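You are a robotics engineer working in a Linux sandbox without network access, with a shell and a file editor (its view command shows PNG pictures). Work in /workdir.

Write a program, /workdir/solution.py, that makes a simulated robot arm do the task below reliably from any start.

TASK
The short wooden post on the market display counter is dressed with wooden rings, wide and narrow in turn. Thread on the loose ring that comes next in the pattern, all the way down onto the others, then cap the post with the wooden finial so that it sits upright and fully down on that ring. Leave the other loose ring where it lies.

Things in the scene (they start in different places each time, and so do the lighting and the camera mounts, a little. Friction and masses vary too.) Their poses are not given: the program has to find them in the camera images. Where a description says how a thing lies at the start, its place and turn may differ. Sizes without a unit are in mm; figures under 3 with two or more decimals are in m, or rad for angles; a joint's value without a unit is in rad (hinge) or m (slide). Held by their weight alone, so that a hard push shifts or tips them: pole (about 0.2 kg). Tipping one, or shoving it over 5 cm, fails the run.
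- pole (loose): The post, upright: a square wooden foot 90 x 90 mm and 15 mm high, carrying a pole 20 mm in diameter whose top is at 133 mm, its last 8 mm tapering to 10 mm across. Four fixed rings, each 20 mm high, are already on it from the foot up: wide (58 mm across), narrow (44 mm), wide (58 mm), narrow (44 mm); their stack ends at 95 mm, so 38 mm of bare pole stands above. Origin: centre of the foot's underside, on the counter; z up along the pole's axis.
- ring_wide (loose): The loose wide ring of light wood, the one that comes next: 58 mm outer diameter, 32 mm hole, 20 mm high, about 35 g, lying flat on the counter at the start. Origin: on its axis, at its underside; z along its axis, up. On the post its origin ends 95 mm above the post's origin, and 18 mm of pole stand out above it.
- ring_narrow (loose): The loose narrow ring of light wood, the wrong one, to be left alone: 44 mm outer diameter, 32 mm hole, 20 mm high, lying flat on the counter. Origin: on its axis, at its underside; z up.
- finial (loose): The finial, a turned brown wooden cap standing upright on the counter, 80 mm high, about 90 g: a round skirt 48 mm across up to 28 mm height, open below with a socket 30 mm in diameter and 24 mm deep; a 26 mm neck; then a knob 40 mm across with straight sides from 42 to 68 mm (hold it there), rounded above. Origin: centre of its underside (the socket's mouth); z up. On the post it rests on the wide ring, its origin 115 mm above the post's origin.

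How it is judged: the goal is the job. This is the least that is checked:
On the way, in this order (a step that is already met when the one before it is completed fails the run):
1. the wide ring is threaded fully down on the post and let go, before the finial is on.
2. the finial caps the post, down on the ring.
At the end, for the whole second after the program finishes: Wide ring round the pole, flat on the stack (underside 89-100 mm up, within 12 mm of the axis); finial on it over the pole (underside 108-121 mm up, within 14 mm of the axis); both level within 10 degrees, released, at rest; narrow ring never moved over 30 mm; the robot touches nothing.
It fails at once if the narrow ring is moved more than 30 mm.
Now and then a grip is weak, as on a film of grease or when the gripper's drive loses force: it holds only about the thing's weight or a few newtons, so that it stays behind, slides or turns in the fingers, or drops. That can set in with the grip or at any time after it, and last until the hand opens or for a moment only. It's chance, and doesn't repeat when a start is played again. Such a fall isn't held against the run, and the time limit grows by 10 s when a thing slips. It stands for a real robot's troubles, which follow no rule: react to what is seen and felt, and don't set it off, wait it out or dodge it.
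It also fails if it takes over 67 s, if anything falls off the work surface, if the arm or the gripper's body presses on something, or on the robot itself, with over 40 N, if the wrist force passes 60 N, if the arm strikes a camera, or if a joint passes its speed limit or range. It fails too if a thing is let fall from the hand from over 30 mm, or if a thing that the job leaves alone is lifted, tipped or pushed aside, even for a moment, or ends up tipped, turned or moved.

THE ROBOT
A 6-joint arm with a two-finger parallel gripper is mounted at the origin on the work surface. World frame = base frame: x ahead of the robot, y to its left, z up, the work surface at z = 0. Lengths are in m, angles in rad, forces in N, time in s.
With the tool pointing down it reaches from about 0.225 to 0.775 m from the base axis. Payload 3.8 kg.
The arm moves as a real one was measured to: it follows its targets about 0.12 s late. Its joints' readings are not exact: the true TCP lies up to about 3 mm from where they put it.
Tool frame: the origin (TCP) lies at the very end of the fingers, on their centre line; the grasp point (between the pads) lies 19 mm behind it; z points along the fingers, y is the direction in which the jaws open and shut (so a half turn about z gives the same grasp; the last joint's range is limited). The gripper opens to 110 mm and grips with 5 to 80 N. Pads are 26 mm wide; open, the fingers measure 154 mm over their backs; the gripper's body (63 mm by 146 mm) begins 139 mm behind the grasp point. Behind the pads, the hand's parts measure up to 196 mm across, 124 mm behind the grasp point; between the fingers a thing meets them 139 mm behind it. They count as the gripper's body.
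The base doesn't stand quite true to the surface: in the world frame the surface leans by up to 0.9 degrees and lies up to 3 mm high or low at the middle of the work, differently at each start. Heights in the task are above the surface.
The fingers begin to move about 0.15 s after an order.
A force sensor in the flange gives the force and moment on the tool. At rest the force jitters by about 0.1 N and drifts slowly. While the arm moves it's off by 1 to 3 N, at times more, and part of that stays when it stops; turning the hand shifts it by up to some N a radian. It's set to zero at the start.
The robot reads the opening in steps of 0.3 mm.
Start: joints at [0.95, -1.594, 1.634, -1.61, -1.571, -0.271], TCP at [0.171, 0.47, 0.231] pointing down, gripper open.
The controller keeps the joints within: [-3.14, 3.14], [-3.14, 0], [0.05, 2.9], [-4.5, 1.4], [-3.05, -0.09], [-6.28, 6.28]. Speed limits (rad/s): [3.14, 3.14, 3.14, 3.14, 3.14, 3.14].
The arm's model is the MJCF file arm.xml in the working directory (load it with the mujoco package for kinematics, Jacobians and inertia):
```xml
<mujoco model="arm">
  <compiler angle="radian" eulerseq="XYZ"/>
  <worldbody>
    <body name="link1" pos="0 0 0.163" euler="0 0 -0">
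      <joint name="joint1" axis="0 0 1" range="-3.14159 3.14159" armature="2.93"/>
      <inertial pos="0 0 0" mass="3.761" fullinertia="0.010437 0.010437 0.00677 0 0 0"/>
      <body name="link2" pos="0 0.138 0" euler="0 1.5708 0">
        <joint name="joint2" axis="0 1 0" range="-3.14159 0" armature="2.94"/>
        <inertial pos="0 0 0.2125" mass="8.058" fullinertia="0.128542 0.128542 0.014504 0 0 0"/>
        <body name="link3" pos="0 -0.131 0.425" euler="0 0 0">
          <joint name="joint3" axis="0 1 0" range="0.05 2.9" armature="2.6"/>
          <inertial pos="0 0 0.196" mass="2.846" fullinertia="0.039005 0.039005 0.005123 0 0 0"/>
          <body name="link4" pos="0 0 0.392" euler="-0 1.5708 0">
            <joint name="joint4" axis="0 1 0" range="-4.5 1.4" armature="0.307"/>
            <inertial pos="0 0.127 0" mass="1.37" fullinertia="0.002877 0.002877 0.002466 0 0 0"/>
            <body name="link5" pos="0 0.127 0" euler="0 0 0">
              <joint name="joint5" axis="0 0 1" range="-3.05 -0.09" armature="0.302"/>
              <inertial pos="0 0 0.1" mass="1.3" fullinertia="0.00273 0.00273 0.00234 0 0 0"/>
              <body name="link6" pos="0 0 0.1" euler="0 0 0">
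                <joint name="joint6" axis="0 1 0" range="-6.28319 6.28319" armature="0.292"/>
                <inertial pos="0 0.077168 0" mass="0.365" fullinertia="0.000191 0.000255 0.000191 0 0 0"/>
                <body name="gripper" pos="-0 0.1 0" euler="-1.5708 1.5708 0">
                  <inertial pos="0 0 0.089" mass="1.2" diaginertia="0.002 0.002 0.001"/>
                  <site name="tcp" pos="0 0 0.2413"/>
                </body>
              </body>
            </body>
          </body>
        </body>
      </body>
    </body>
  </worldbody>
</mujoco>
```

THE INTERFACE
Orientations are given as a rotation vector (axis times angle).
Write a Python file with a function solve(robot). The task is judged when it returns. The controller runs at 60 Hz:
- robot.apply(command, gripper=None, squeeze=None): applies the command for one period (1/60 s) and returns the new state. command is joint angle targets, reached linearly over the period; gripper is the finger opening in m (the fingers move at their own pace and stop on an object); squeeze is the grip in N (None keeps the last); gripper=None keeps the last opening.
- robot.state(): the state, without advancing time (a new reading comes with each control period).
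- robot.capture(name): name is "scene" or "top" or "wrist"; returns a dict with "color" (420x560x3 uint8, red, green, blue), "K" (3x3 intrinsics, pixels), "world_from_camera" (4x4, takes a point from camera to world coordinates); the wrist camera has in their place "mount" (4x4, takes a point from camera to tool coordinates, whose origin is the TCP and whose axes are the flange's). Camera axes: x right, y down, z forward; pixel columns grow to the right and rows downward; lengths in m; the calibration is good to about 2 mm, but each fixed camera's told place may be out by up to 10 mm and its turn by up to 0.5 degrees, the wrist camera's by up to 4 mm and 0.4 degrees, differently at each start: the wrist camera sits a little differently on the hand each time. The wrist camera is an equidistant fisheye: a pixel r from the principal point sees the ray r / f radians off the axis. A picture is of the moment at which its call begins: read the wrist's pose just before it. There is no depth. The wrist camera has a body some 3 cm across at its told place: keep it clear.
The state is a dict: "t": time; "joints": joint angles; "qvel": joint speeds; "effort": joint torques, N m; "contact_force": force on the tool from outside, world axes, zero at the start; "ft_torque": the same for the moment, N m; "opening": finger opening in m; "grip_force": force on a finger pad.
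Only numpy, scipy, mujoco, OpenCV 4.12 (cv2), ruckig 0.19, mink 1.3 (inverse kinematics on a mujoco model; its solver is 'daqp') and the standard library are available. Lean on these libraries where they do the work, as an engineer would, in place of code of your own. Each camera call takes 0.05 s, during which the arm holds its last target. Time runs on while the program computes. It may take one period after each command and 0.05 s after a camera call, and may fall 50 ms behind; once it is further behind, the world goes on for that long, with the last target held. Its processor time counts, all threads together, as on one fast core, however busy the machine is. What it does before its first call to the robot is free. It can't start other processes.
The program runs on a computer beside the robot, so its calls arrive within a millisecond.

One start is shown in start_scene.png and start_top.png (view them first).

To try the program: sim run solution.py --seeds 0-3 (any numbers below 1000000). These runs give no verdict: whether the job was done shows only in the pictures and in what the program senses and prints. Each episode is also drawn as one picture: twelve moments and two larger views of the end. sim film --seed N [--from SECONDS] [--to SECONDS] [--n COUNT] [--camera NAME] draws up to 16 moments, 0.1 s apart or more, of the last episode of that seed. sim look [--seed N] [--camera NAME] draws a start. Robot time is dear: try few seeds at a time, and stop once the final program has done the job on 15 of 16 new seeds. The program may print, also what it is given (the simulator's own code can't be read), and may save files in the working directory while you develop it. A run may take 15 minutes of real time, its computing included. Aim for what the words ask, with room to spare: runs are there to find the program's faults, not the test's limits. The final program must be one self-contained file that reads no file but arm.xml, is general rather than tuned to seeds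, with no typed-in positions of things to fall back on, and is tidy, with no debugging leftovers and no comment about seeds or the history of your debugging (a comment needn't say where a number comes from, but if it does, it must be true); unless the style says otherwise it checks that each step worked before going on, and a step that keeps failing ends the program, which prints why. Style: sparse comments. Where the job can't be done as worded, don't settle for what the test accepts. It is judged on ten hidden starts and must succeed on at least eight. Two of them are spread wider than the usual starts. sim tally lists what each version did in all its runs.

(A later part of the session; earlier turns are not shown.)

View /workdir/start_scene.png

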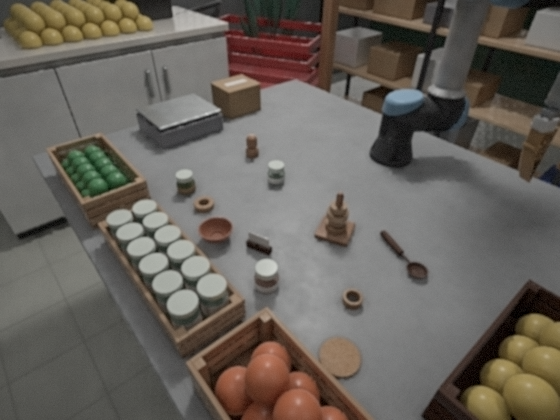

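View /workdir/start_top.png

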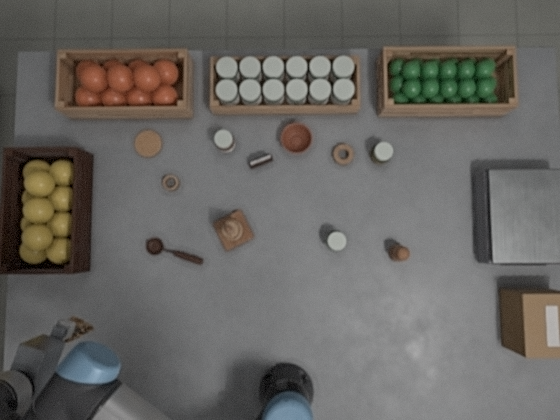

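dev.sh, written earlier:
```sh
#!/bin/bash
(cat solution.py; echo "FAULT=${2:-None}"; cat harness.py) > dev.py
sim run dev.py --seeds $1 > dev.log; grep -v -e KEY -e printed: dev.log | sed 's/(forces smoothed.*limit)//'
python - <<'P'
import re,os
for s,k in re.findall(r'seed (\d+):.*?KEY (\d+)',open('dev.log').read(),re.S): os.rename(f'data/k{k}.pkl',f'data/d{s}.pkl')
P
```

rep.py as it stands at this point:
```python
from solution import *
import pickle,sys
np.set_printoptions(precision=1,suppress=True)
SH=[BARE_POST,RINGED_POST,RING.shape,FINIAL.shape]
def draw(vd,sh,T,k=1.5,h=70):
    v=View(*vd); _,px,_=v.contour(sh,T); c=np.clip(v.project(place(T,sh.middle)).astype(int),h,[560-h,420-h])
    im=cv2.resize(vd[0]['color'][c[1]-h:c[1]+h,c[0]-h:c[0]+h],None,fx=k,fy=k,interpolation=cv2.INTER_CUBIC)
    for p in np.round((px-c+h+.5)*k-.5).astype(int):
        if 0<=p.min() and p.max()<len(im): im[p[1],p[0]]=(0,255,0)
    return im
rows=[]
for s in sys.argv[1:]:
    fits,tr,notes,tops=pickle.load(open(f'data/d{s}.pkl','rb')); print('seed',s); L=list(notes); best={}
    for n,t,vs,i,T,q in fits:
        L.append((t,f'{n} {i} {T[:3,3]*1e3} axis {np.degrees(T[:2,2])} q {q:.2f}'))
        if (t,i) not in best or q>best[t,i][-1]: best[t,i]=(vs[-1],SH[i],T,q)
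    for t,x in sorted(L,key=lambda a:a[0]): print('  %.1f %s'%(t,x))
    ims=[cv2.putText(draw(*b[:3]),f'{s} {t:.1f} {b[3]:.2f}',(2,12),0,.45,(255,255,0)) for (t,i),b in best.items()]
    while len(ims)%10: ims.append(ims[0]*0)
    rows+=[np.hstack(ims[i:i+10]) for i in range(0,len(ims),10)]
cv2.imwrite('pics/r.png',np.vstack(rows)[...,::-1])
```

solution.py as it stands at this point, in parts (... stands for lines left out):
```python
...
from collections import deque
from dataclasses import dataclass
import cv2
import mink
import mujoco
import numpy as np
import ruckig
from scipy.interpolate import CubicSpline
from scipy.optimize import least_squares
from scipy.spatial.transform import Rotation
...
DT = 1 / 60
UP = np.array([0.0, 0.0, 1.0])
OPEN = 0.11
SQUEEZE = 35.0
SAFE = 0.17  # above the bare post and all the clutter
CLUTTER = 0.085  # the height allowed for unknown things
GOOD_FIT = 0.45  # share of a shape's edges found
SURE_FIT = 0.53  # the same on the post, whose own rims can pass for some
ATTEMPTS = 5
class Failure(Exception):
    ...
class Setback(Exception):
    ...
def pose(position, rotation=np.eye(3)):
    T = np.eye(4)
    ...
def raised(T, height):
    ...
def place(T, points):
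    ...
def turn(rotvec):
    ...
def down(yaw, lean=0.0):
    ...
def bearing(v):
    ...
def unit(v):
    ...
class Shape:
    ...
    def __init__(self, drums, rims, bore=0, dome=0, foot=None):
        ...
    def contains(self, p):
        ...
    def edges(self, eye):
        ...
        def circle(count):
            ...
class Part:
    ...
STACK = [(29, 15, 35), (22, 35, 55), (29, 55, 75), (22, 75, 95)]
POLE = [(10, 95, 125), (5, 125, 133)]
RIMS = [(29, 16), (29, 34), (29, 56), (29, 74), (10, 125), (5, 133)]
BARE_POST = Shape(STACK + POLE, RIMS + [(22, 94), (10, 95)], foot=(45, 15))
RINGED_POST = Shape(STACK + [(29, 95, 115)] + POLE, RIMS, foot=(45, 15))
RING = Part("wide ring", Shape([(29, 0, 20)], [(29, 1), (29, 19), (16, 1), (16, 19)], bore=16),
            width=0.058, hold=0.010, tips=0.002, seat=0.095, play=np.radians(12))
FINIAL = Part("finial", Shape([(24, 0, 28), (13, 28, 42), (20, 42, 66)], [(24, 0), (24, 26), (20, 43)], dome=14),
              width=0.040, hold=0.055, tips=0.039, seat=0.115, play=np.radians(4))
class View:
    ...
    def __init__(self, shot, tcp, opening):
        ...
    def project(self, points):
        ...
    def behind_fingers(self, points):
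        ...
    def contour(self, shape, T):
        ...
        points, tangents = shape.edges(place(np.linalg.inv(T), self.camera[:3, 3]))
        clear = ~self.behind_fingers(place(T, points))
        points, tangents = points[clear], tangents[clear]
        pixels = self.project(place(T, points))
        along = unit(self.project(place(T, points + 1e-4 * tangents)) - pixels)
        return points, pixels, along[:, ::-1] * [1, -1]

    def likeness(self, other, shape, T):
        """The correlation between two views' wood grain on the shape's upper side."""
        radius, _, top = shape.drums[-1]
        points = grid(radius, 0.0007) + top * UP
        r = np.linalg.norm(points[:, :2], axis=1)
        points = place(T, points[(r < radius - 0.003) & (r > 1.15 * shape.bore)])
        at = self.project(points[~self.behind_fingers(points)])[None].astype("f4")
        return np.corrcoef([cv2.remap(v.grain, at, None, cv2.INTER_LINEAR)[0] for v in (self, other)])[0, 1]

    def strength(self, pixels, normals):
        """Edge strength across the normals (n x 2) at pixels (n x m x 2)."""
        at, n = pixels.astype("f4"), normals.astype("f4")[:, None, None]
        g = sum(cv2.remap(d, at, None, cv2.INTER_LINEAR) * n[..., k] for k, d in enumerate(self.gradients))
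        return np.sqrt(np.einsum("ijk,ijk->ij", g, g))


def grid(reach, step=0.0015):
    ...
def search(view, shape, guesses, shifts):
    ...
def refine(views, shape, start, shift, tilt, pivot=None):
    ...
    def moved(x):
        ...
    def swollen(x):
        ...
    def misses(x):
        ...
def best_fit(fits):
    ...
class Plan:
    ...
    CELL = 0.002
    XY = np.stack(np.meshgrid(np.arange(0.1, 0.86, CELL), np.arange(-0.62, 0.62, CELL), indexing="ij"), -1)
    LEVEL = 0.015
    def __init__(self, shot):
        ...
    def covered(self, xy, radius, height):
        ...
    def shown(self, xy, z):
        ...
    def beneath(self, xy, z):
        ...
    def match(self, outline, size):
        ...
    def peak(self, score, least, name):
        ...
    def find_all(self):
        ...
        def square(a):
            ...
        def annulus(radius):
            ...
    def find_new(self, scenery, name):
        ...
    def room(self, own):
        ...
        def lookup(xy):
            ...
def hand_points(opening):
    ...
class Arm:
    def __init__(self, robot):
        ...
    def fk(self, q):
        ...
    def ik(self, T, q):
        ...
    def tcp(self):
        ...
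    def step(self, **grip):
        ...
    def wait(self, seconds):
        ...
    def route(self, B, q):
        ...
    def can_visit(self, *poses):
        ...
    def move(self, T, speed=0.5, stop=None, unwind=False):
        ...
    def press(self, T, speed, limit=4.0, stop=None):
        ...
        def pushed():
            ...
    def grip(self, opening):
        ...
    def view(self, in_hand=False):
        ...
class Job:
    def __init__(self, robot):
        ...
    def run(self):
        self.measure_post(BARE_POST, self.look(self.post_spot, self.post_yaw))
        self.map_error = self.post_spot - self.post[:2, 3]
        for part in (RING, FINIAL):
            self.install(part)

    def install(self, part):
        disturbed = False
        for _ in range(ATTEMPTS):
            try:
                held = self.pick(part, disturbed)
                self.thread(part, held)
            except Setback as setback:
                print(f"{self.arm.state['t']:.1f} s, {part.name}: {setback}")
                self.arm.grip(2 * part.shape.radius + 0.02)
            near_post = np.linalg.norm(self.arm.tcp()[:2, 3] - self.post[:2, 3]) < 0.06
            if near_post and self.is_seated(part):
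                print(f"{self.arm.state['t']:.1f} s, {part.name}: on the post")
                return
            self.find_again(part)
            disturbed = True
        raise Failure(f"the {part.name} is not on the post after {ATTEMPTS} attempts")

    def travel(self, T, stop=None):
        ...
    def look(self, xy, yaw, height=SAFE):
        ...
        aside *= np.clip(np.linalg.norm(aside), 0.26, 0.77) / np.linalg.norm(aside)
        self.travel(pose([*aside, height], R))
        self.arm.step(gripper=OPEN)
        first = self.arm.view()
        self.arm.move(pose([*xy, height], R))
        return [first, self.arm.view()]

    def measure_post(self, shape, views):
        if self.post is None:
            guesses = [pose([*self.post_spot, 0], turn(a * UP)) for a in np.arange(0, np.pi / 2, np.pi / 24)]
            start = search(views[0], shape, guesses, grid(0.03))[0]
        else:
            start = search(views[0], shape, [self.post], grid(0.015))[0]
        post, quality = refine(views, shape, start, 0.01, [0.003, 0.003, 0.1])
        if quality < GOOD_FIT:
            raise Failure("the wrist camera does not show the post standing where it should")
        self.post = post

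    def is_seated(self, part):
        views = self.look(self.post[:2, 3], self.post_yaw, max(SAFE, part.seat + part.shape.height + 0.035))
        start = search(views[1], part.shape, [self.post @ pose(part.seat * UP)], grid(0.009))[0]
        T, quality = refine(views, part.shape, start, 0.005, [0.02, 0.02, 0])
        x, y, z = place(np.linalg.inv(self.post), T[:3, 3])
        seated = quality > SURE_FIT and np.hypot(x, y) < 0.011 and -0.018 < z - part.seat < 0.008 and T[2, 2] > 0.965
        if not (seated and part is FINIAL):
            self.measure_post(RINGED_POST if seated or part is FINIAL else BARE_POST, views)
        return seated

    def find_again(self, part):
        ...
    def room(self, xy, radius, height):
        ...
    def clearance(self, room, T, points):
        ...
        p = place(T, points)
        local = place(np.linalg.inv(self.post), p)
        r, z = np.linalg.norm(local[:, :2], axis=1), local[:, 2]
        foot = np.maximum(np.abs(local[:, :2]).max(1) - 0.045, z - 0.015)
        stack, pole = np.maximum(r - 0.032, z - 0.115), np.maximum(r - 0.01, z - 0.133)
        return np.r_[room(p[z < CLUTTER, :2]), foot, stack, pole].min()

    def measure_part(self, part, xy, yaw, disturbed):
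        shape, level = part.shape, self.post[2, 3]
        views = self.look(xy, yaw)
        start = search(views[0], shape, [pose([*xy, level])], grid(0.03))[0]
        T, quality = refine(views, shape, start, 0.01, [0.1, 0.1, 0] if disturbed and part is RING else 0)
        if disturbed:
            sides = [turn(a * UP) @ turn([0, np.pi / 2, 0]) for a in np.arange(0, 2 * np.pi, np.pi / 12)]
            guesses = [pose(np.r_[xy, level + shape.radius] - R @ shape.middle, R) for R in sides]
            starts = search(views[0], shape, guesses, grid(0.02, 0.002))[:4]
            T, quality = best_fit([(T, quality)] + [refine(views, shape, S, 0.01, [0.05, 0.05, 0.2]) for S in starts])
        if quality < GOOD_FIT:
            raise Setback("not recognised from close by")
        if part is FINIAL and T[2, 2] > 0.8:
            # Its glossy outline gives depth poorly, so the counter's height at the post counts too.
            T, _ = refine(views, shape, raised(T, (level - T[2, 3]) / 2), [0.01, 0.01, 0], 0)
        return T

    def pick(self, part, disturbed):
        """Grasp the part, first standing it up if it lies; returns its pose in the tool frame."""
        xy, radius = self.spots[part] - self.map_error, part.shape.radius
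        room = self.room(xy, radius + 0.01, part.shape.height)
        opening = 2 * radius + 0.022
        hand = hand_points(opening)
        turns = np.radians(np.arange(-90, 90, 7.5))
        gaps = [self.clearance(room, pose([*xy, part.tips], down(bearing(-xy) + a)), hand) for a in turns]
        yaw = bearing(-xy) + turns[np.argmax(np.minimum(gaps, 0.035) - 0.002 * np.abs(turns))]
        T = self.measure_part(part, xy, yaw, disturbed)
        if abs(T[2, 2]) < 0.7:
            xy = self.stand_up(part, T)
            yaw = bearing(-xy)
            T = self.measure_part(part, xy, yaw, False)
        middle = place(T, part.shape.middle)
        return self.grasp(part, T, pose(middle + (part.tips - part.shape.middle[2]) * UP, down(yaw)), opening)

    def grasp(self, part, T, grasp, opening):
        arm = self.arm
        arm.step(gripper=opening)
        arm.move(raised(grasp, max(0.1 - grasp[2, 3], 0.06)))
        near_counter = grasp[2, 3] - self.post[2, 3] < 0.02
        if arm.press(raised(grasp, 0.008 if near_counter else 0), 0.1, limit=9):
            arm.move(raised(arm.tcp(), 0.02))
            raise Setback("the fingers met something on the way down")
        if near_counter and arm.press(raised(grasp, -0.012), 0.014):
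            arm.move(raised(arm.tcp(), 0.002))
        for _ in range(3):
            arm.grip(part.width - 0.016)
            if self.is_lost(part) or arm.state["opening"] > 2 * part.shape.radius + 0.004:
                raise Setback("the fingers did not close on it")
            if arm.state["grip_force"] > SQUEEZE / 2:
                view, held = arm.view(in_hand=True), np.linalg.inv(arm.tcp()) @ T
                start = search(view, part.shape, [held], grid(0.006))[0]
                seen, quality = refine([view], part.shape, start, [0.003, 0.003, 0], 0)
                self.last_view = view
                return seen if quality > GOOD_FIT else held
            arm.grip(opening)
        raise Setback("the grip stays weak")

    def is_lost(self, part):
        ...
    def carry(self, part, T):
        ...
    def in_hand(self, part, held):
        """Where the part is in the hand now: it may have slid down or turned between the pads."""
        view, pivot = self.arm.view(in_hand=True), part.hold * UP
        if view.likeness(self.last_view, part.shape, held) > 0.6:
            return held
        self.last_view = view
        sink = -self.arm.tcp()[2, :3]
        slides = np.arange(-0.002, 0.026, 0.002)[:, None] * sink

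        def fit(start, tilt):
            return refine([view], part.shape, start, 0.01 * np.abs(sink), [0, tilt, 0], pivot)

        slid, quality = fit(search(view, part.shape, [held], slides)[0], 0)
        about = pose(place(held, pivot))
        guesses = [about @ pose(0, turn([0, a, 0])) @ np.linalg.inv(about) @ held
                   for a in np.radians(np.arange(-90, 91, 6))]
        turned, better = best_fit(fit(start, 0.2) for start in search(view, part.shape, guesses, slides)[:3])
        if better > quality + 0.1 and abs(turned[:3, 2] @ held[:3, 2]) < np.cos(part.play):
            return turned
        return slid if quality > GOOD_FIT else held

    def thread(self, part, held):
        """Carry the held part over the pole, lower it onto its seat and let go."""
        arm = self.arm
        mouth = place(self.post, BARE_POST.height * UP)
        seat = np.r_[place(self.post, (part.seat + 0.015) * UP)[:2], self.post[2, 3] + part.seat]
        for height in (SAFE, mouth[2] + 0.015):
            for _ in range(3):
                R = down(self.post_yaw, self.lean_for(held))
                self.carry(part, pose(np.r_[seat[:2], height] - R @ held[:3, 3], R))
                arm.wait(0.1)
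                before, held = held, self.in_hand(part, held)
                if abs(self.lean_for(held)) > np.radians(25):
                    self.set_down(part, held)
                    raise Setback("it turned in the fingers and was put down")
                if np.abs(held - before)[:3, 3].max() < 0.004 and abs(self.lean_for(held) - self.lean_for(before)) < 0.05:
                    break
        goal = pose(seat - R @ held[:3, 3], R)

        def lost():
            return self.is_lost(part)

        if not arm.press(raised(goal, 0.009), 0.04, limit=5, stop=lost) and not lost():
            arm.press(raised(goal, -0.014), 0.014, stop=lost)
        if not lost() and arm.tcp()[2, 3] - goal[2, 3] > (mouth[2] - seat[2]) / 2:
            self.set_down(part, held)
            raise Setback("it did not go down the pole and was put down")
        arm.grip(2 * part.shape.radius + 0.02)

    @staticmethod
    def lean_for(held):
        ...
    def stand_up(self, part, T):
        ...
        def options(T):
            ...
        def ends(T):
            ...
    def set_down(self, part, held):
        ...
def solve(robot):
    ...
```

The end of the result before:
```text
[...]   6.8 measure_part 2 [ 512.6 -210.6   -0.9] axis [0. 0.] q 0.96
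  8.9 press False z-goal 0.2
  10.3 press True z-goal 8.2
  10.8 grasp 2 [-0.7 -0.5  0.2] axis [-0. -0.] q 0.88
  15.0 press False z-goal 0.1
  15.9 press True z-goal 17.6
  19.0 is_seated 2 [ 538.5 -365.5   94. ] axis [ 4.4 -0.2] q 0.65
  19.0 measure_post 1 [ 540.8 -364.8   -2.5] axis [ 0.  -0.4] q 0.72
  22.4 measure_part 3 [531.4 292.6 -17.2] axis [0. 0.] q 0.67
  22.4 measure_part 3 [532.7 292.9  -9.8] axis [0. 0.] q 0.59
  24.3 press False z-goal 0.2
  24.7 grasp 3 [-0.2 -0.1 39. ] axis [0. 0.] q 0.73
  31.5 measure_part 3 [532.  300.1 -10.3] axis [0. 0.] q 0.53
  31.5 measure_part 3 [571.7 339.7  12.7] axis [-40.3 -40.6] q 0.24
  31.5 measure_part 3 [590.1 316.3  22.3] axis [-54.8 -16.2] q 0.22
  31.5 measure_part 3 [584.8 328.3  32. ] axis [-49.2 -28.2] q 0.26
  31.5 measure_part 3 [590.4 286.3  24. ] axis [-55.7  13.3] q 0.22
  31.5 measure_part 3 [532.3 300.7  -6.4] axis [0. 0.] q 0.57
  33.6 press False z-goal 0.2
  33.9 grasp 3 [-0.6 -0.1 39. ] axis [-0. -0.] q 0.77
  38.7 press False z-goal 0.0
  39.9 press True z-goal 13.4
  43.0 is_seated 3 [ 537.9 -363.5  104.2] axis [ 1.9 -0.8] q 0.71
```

```bash
cd /workdir; python - <<'E'
s=open('solution.py').read()
def rep(a,b):
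    global s
    assert s.count(a)>=1,a
    s=s.replace(a,b)
rep('''            try:
                held = self.pick(part, disturbed)
                self.thread(part, held)
''','''            landed = False
            try:
                landed = self.thread(part, self.pick(part, disturbed))
''')
rep("near_post and self.is_seated(part):","near_post and self.is_seated(part, GOOD_FIT if landed else SURE_FIT):")
rep("def is_seated(self, part):\n","def is_seated(self, part, least):\n        \"\"\"Look whether the part sits on the post, and measure the post anew if there is more to do.\"\"\"\n")
rep("quality > SURE_FIT and","quality > least and")
rep("lower it onto its seat and let go.","lower it and let go; True if it was felt to land.")
rep('''        if not arm.press(raised(goal, 0.009), 0.04, limit=5, stop=lost) and not lost():
            arm.press(raised(goal, -0.014), 0.014, stop=lost)
''','''        landed = arm.press(raised(goal, 0.009), 0.04, limit=5, stop=lost)
        if not landed and not lost():
            landed = arm.press(raised(goal, -0.014), 0.014, stop=lost)
''')
rep('''        arm.grip(2 * part.shape.radius + 0.02)

    @static''','''        arm.grip(2 * part.shape.radius + 0.02)
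        return landed

    @static''')
open('solution.py','w').write(s)
E
cat > slips.py <<'E'
import pickle,sys,numpy as np
for s in sys.argv[1:]:
    fits,tr,notes,_=pickle.load(open(f'data/d{s}.pkl','rb'))
    g=np.array([x['grip_force'] for q,x in tr]);t=np.array([x['t'] for q,x in tr]);o=np.array([x['opening'] for q,x in tr])
    on=(g>.3)&(o<.06); e=np.flatnonzero(np.diff(on.astype(int)))
    print(s,'grips',[f'{t[a]:.1f}-{t[b]:.1f} min {g[a+4:b-2].min():.0f}N' for a,b in zip(e[::2],e[1::2]) if b-a>8],'land',[round(float(n.split()[-1])-14) for _,n in notes if 'True' in n][1:],'q',[round(float(f[5]),2) for f in fits if f[0] in('is_seated','measure_part')],'moved',[(round(f[1],1),(f[4][:3,3]*1e3).round(1).tolist()) for f in fits if f[0]=='in_hand'], 'post shift %.1f'%(1e3*np.linalg.norm((fits[0][4]-[f for f in fits if f[0]=='measure_post'][-1][4])[:2,3])))
E
./dev.sh 30-37 | grep -v drawn; python slips.py $(seq 30 37); python rep.py 25 $(seq 30 37) >/dev/null
```

View /workdir/pics/r.png

```text
seed 30: ran (35.04 s, 0.62 s of it while the program computed)
  peaks : {'wrist_N': 11.1, 'joint_speed': 0.55}
    18.6 s, wide ring: on the post
    33.7 s, finial: on the post
seed 31: ran (37.44 s, 0.54 s of it while the program computed)
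  peaks : {'wrist_N': 8.17, 'joint_speed': 0.31}
    20.1 s, wide ring: on the post
    36.1 s, finial: on the post
seed 32: ran (56.37 s, 1.0 s of it while the program computed)
  peaks : {'wrist_N': 9.89, 'joint_speed': 0.69}
    19.4 s, wide ring: on the post
    36.4 s, finial: it did not go down the pole and was put down
    55.0 s, finial: on the post
seed 33: ran (35.46 s, 0.53 s of it while the program computed)
  peaks : {'wrist_N': 9.21, 'joint_speed': 0.32}
    19.5 s, wide ring: on the post
    34.1 s, finial: on the post
seed 34: ran (33.19 s, 0.57 s of it while the program computed)
  peaks : {'wrist_N': 8.61, 'joint_speed': 0.59}
    17.9 s, wide ring: on the post
    31.8 s, finial: on the post
seed 35: ran (33.98 s, 0.52 s of it while the program computed)
  peaks : {'wrist_N': 7.8, 'joint_speed': 0.31}
    18.0 s, wide ring: on the post
    32.6 s, finial: on the post
seed 36: ran (32.65 s, 0.43 s of it while the program computed)
  peaks : {'wrist_N': 8.64, 'joint_speed': 0.33}
    18.4 s, wide ring: on the post
    31.3 s, finial: on the post
seed 37: ran (34.43 s, 0.55 s of it while the program computed)
  peaks : {'wrist_N': 10.21, 'joint_speed': 0.35}
    18.7 s, wide ring: on the post
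    33.1 s, finial: on the post
8 run
30 grips ['9.6-15.6 min 35N', '24.0-30.7 min 35N'] land [4, -7] q [0.89, 0.79, 0.61, 0.61, 0.71] moved [(12.3, [0.6, -1.3, 1.4]), (27.1, [0.8, -0.9, 40.7])] post shift 0.1
31 grips ['11.3-17.2 min 5N', '26.2-33.1 min 35N'] land [4, -6] q [0.91, 0.77, 0.53, 0.54, 0.74] moved [] post shift 0.2
32 grips ['10.7-16.5 min 35N', '24.2-34.7 min 35N', '46.5-52.0 min 35N'] land [6, 5, 16, -4] q [0.86, 0.69, 0.65, 0.59, 0.65, 0.24, 0.29, 0.24, 0.27, 0.53, 0.66] moved [(13.4, [0.1, -0.5, -2.2]), (26.5, [1.2, -0.9, 39.6]), (27.4, [17.2, -0.9, 26.0]), (48.6, [0.1, -0.5, 39.0])] post shift 0.7
33 grips ['10.7-16.6 min 5N', '25.0-31.2 min 35N'] land [1, -3] q [0.88, 0.79, 0.6, 0.59, 0.71] moved [(13.8, [0.6, -1.1, 5.4])] post shift 0.4
34 grips ['9.4-14.9 min 35N', '23.0-28.9 min 35N'] land [0, -2] q [0.9, 0.8, 0.74, 0.71, 0.61] moved [(11.9, [0.1, -0.3, 2.5]), (25.6, [-0.1, -0.1, 38.8])] post shift 0.6
35 grips ['9.4-15.1 min 35N', '23.4-29.7 min 35N'] land [2, -3] q [0.95, 0.8, 0.67, 0.62, 0.64] moved [(11.7, [-0.6, -2.2, 4.2])] post shift 0.3
36 grips ['9.9-15.5 min 35N', '23.0-28.3 min 35N'] land [2, -4] q [0.96, 0.75, 0.76, 0.71, 0.75] moved [] post shift 0.1
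37 grips ['9.7-15.8 min 35N', '23.9-30.1 min 35N'] land [2, -4] q [0.96, 0.88, 0.61, 0.64, 0.5] moved [(12.3, [0.4, -0.6, 4.0]), (26.7, [1.8, -0.9, 38.2])] post shift 0.1
```

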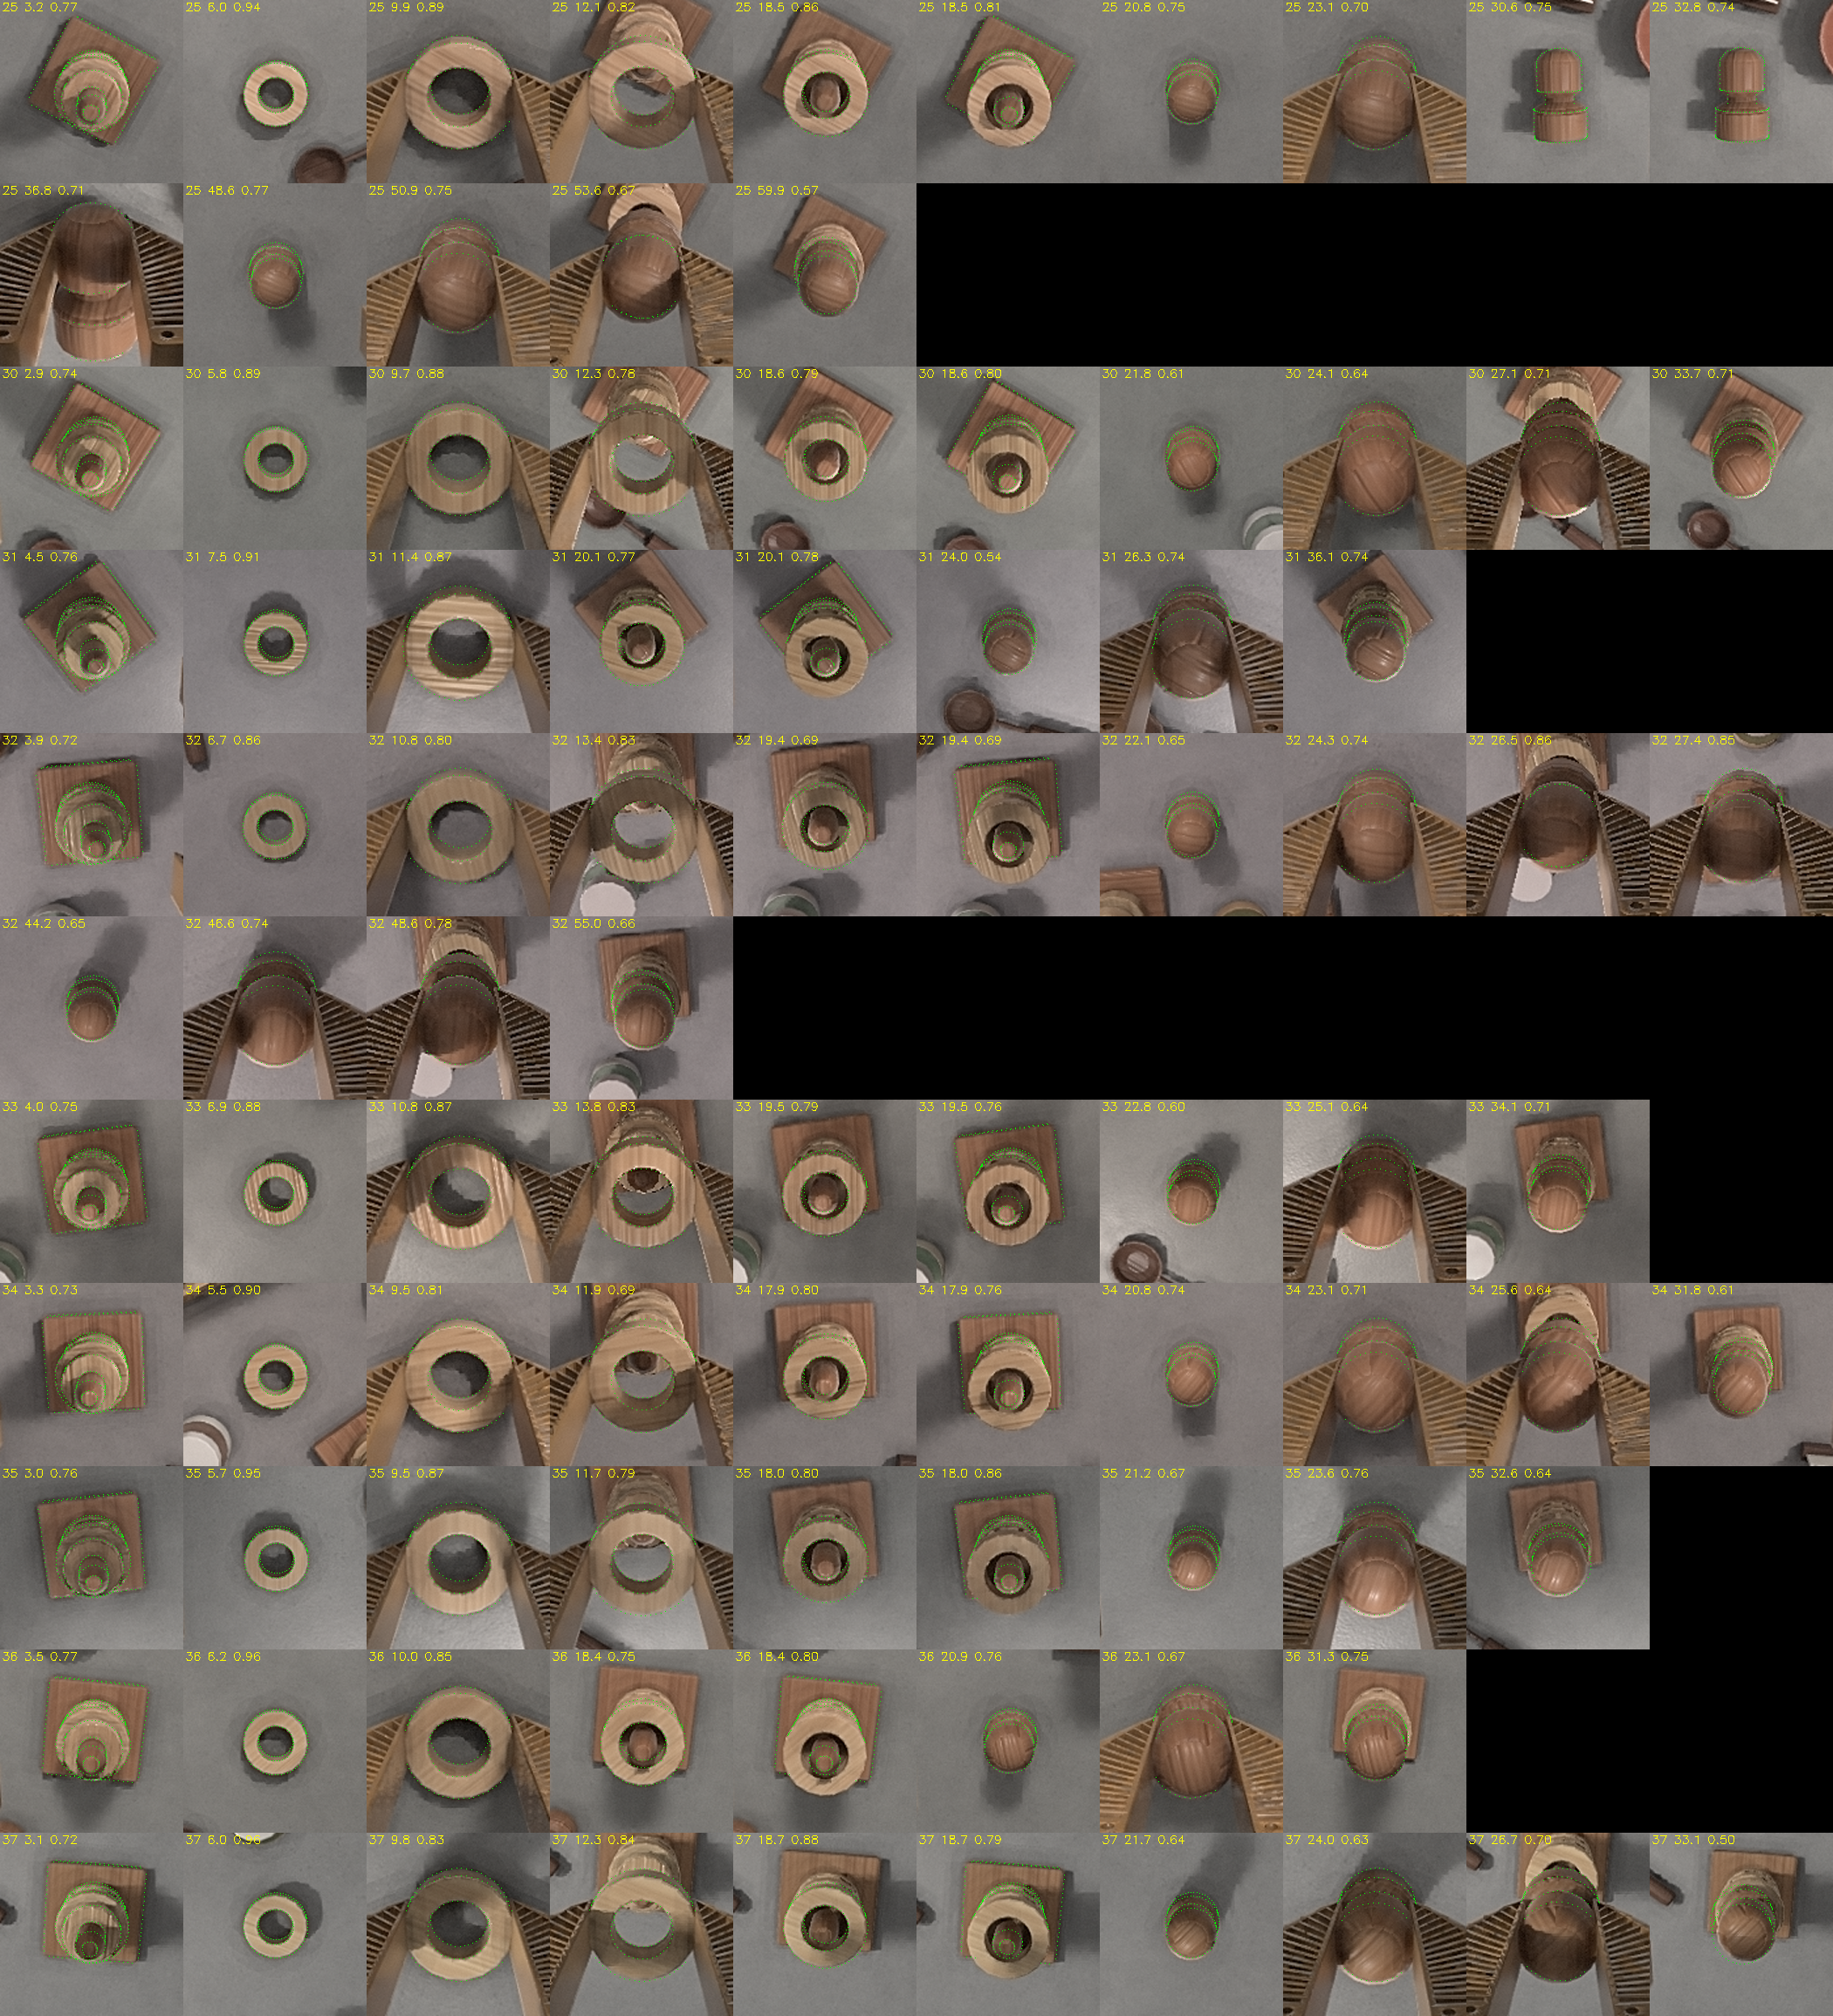

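```bash
cd /workdir; python - <<'E'
s=open('solution.py').read()
def rep(a,b):
    global s
    assert s.count(a)>=1,a
    s=s.replace(a,b)
a=s.index("    def likeness"); b=s.index("    def strength")
s=s[:a]+'''    def same_grain(self, other, shape, T):
        """Whether the wood grain on the shape's upper side lies where it does in the other view."""
        radius, _, top = shape.drums[-1]
        points = grid(radius, 0.0007) + top * UP
        r = np.linalg.norm(points[:, :2], axis=1)
        points = place(T, points[(r < radius - 0.003) & (r > 1.15 * shape.bore)])
        at = self.project(points[~self.behind_fingers(points)])[None].astype("f4")
        rows = np.arange(-10, 11)
        before = cv2.remap(other.grain, at, None, cv2.INTER_LINEAR)
        now = cv2.remap(self.grain, at + np.outer(rows, [0, 1]).astype("f4")[:, None], None, cv2.INTER_LINEAR)
        likeness = np.corrcoef(before, now)[0, 1:]
        return likeness.max() > 0.3 and abs(rows[likeness.argmax()]) <= 1

'''+s[b:]
rep("view.likeness(self.last_view, part.shape, held) > 0.6:","view.same_grain(self.last_view, part.shape, held):")
a=s.index("        def fit(start, tilt)"); b=s.index("    def thread")
s=s[:a]+'''        def fit(start, tilt):
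            # Edges are counted, since a share would favour poses that hide most of them.
            T, quality = refine([view], part.shape, start, 0.01 * np.abs(sink), [0, tilt, 0], pivot)
            return T, (quality - 0.3) * len(view.contour(part.shape, T)[0])

        slid, support = fit(search(view, part.shape, [held], slides)[0], 0)
        about = pose(place(held, pivot))
        guesses = [about @ pose(0, turn([0, a, 0])) @ np.linalg.inv(about) @ held
                   for a in np.radians(np.arange(-90, 91, 5))]
        turned, better = best_fit(fit(start, 0.2) for start in search(view, part.shape, guesses, slides)[:6])
        if better > 1.4 * max(support, 20) and abs(turned[:3, 2] @ held[:3, 2]) < np.cos(part.play):
            return turned
        return slid if support > 20 else held

'''+s[b:]
rep("        self.last_view = view\n        sink","        sink")
open('solution.py','w').write(s)
E
cat > th.py <<'E'
from solution import *
import pickle,glob,time
class A:
    def view(s,in_hand): return s.v
    def tcp(s): return pose(0,down(0))
J=Job.__new__(Job); J.arm=A(); sg=View.same_grain; bad=0;N=0; G=[];E={}
for f in sorted(glob.glob('data/d*.pkl')):
    fits=pickle.load(open(f,'rb'))[0]; seen=set()
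    for n,t,vs,i,T,q in fits:
        if n=='grasp': H=T; J.last_view=View(*vs[0]); part=RING if i==2 else FINIAL
        if n=='in_hand' and t not in seen and vs[0][2]>.03:
            seen.add(t); J.arm.v=View(*vs[0]); g=sg(J.arm.v,J.last_view,part.shape,H); G.append((i,g))
            View.same_grain=lambda *a:False; o=''
            for a,dz in ((0,0),(0,-.008),(8,0),(-8,0),(20,0),(-20,-.005),(45,0)):
                ab=pose(place(H,part.hold*UP)); P=pose([0,0,dz])@ab@pose(0,turn([0,np.radians(a),0]))@np.linalg.inv(ab)@H
                t0=time.process_time(); R=J.in_hand(part,P); dt=time.process_time()-t0
                e=(np.degrees(Job.lean_for(R)-Job.lean_for(H)),(R-H)[0,3]*1e3,(R-H)[2,3]*1e3); o+=' |%4.0f %5.1f %5.1f'%e
            print(f[5:8],i,int(g),o,'%.2f'%dt)
E
python th.py
```

```text
d11 2 0  |   0   0.0   0.2 |   0   0.0   0.4 |  -8   1.4   1.6 |   8  -1.4   0.8 |  -2   0.3   0.2 |  -1   0.3   0.3 |  -2   0.3   0.2 0.16
d11 2 0  |   0   0.0   0.6 |   0   0.0   0.6 |  -8   1.4   1.8 |   8  -1.4   1.7 |  -2   0.3   0.5 |  -2   0.3   0.5 |  -2   0.3   0.5 0.17
d11 3 1  |   0   0.0   1.8 |   0   0.0  -1.1 |  -8   7.7  28.6 |  -1   1.4   2.4 |  -1   0.7   2.1 |  20 -18.8  11.7 |  -1   0.7   2.1 0.19
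d11 3 1  |   0   0.0   1.0 |   0   0.0  -2.1 |  -8   7.7  26.1 |  -2   1.9   2.3 |  -2   2.1   2.5 |  -2   2.1   2.5 |  -2   2.1   2.5 0.20
d24 2 0  |   0   0.0   1.0 |   0   0.0   1.0 |  -8   1.4   2.5 |   8  -1.4   1.4 |  -3   0.4   0.4 |  -2   0.3   0.7 |  -3   0.4   0.4 0.16
d24 3 1  |   0   0.0  -0.6 |   0   0.0  -0.5 |  -8   7.7  -0.5 |  -1   1.2   0.4 | -20  18.8  -5.6 |  -0   0.3   3.6 |  -1   1.2   0.3 0.18
d25 2 1  |   0   0.0   0.4 |   0   0.0   0.4 |  -8   1.4   2.1 |   8  -1.4  -0.2 |  -3   0.5   0.2 |  -3   0.5   0.2 |  -3   0.5   0.2 0.15
d25 3 1  |   0   0.0  -0.5 |   0   0.0  -0.5 |  -8   7.7  21.0 |  17 -16.0  -1.6 |  17 -16.1  -1.8 |  20 -18.8  -2.1 |  17 -16.1  -1.8 0.16
d3. 2 0  |   0   0.0   1.1 |   0   0.0   1.1 |  -8   1.4  -0.4 |   8  -1.4  -1.0 |  -2   0.4   0.9 |  -2   0.4   0.9 |  -2   0.4   0.9 0.15
d3. 2 0  |   0   0.0   1.1 |   0   0.0   1.1 |  -8   1.4  -0.8 |   8  -1.4   2.1 |  -2   0.4   0.7 |  -2   0.3   0.8 |  -2   0.4   0.7 0.17
d3. 3 1  |  -9   8.3  -0.2 |  -9   8.3  -0.2 |  -8   7.7  -0.3 |   8  -7.7  -0.8 |  -9   8.3  -0.2 |  -9   8.3  -0.2 |  -9   8.3  -0.2 0.19
d3. 3 1  |   0   0.0  -1.4 |   0   0.0  -1.4 |  -8   7.7   8.4 |  -1   1.0  -0.9 |  -1   1.1  -0.9 |  -9   8.3   0.1 |  -1   1.1  -0.9 0.17
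d30 2 0  |   0   0.0  -0.9 |   0   0.0  -0.9 |  -8   1.4   1.8 |   8  -1.4   0.3 |  -2   0.3  -0.7 |  -2   0.3  -0.7 |  -2   0.3  -0.7 0.16
d30 3 1  |   0   0.0   1.6 |   0   0.0   1.5 |   0  -0.4  -2.5 |  -0   0.2   1.7 |   0  -0.4   1.8 |   0  -0.2  -2.6 |   0  -0.4   1.8 0.17
d32 2 1  |   0   0.0  -0.3 |   0   0.0  -0.3 |  -8   1.4   2.1 |   8  -1.4   1.4 |  -2   0.3  -0.4 |  -2   0.3  -0.3 |  -2   0.3  -0.4 0.17
d32 3 1  |   0   0.0   0.7 |   0   0.0   0.6 |  -1   1.2   0.9 |  -1   1.2   0.9 |  -1   1.2   0.9 |  -1   0.7   0.8 |  -1   1.2   0.9 0.18
d32 3 1  |   0   0.0   1.2 |   0   0.0   1.2 |  -8   7.7   2.6 |  -1   1.3   1.7 |  -9   8.8   2.8 |  -9   8.8   2.8 |  -9   8.8   2.8 0.16
d32 3 1  |   0   0.0  -0.0 |   0   0.0  -0.0 |  -1   1.1   0.2 |  -1   1.2   0.3 |  -1   1.2   0.2 |  -1   1.1   0.3 |  -1   1.2   0.2 0.17
d33 2 0  |   0   0.0   2.4 |   0   0.0   2.5 |  -8   1.4   4.5 |   8  -1.4   4.7 |  -1   0.1   2.4 |  -1   0.1   2.4 |  -1   0.1   2.4 0.16
d34 2 1  |   0   0.0   0.3 |   0   0.0   0.3 |  -8   1.4   2.5 |   8  -1.4   2.1 |  -2   0.3   0.1 |  -1   0.2   0.2 |  -2   0.3   0.1 0.17
d34 3 1  |   0   0.0  -0.1 |   0   0.0  -0.1 |  -8   7.7   0.3 |  -2   1.8   0.8 |  17 -16.0  -1.3 |  -2   1.9   0.9 |  17 -16.0  -1.3 0.18
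d35 2 1  |   0   0.0   0.2 |   0   0.0   0.2 |  -8   1.4  -1.8 |   8  -1.4   1.0 |  -1   0.2  -0.0 |  -1   0.2   0.0 |  -1   0.2  -0.0 0.17
d37 2 1  |   0   0.0  -0.1 |   0   0.0  -0.0 |  -8   1.4   3.3 |   8  -1.4  -0.3 |  -1   0.1  -0.1 |  -1   0.2  -0.1 |  -1   0.1  -0.1 0.16
d37 3 1  |   0   0.0  -0.8 |   0   0.0  -0.8 |  20 -18.7  -3.3 |  -1   0.8  -0.6 |  20 -18.7  -3.3 |  20 -18.8  -3.4 |  20 -18.7  -3.3 0.17
d4. 2 1  |   0   0.0   0.1 |   0   0.0   0.1 |  -8   1.4   3.5 |   8  -1.4  -0.4 | -20   3.4   0.2 |  -9   1.6   3.5 |  -9   1.6   3.5 0.17
d4. 2 1  |   0   0.0   0.9 |   0   0.0   1.0 |  -8   1.4   3.5 |   8  -1.4   1.7 |  -3   0.5   1.2 |  -2   0.3   1.0 |  -3   0.5   1.2 0.17
d4. 2 1  |   0   0.0   1.3 |   0   0.0   1.4 |  -8   1.4   3.6 |   8  -1.4   2.3 |  -1   0.1   1.1 |  -1   0.1   1.0 |  -1   0.1   1.1 0.16
d4. 3 1  |   0   0.0   0.5 |   0   0.0   0.5 |  -8   7.7   0.8 |  -1   1.3   0.9 |  -2   1.5   0.9 |  -2   1.5   0.8 |  -2   1.5   0.9 0.17
d4. 3 1  |   0   0.0   0.3 |   0   0.0   0.3 |  -2   2.1   0.7 |  -2   2.1   0.7 |  -2   2.1   0.6 |  -2   2.1   0.7 |  -2   2.1   0.6 0.17
d9. 2 1  |   0   0.0  -0.2 |   0   0.0  -0.2 |  -8   1.4   0.2 |   8  -1.4   1.2 |  -2   0.3  -0.2 |  -2   0.3  -0.2 |  -2   0.3  -0.2 0.16
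d9. 2 1  |   0   0.0  -0.0 |   0   0.0   0.0 |  -8   1.4   2.7 |   8  -1.4   1.2 |  -2   0.3   0.1 |  -2   0.3   0.0 |  -2   0.3   0.1 0.16
d9. 3 1  |   0   0.0   0.5 |   0   0.0   0.4 |  -1   0.8   0.6 |  -1   0.9   0.6 |  -1   0.9   0.6 |  -1   0.8   0.6 |  -1   0.9   0.6 0.17
d9. 3 1  |   0   0.0   0.2 |   0   0.0   0.2 |  -2   1.5   0.6 |  -2   1.5   0.5 |  -2   1.5   0.5 |  -1   1.4   0.5 |  -2   1.5   0.5 0.17
```

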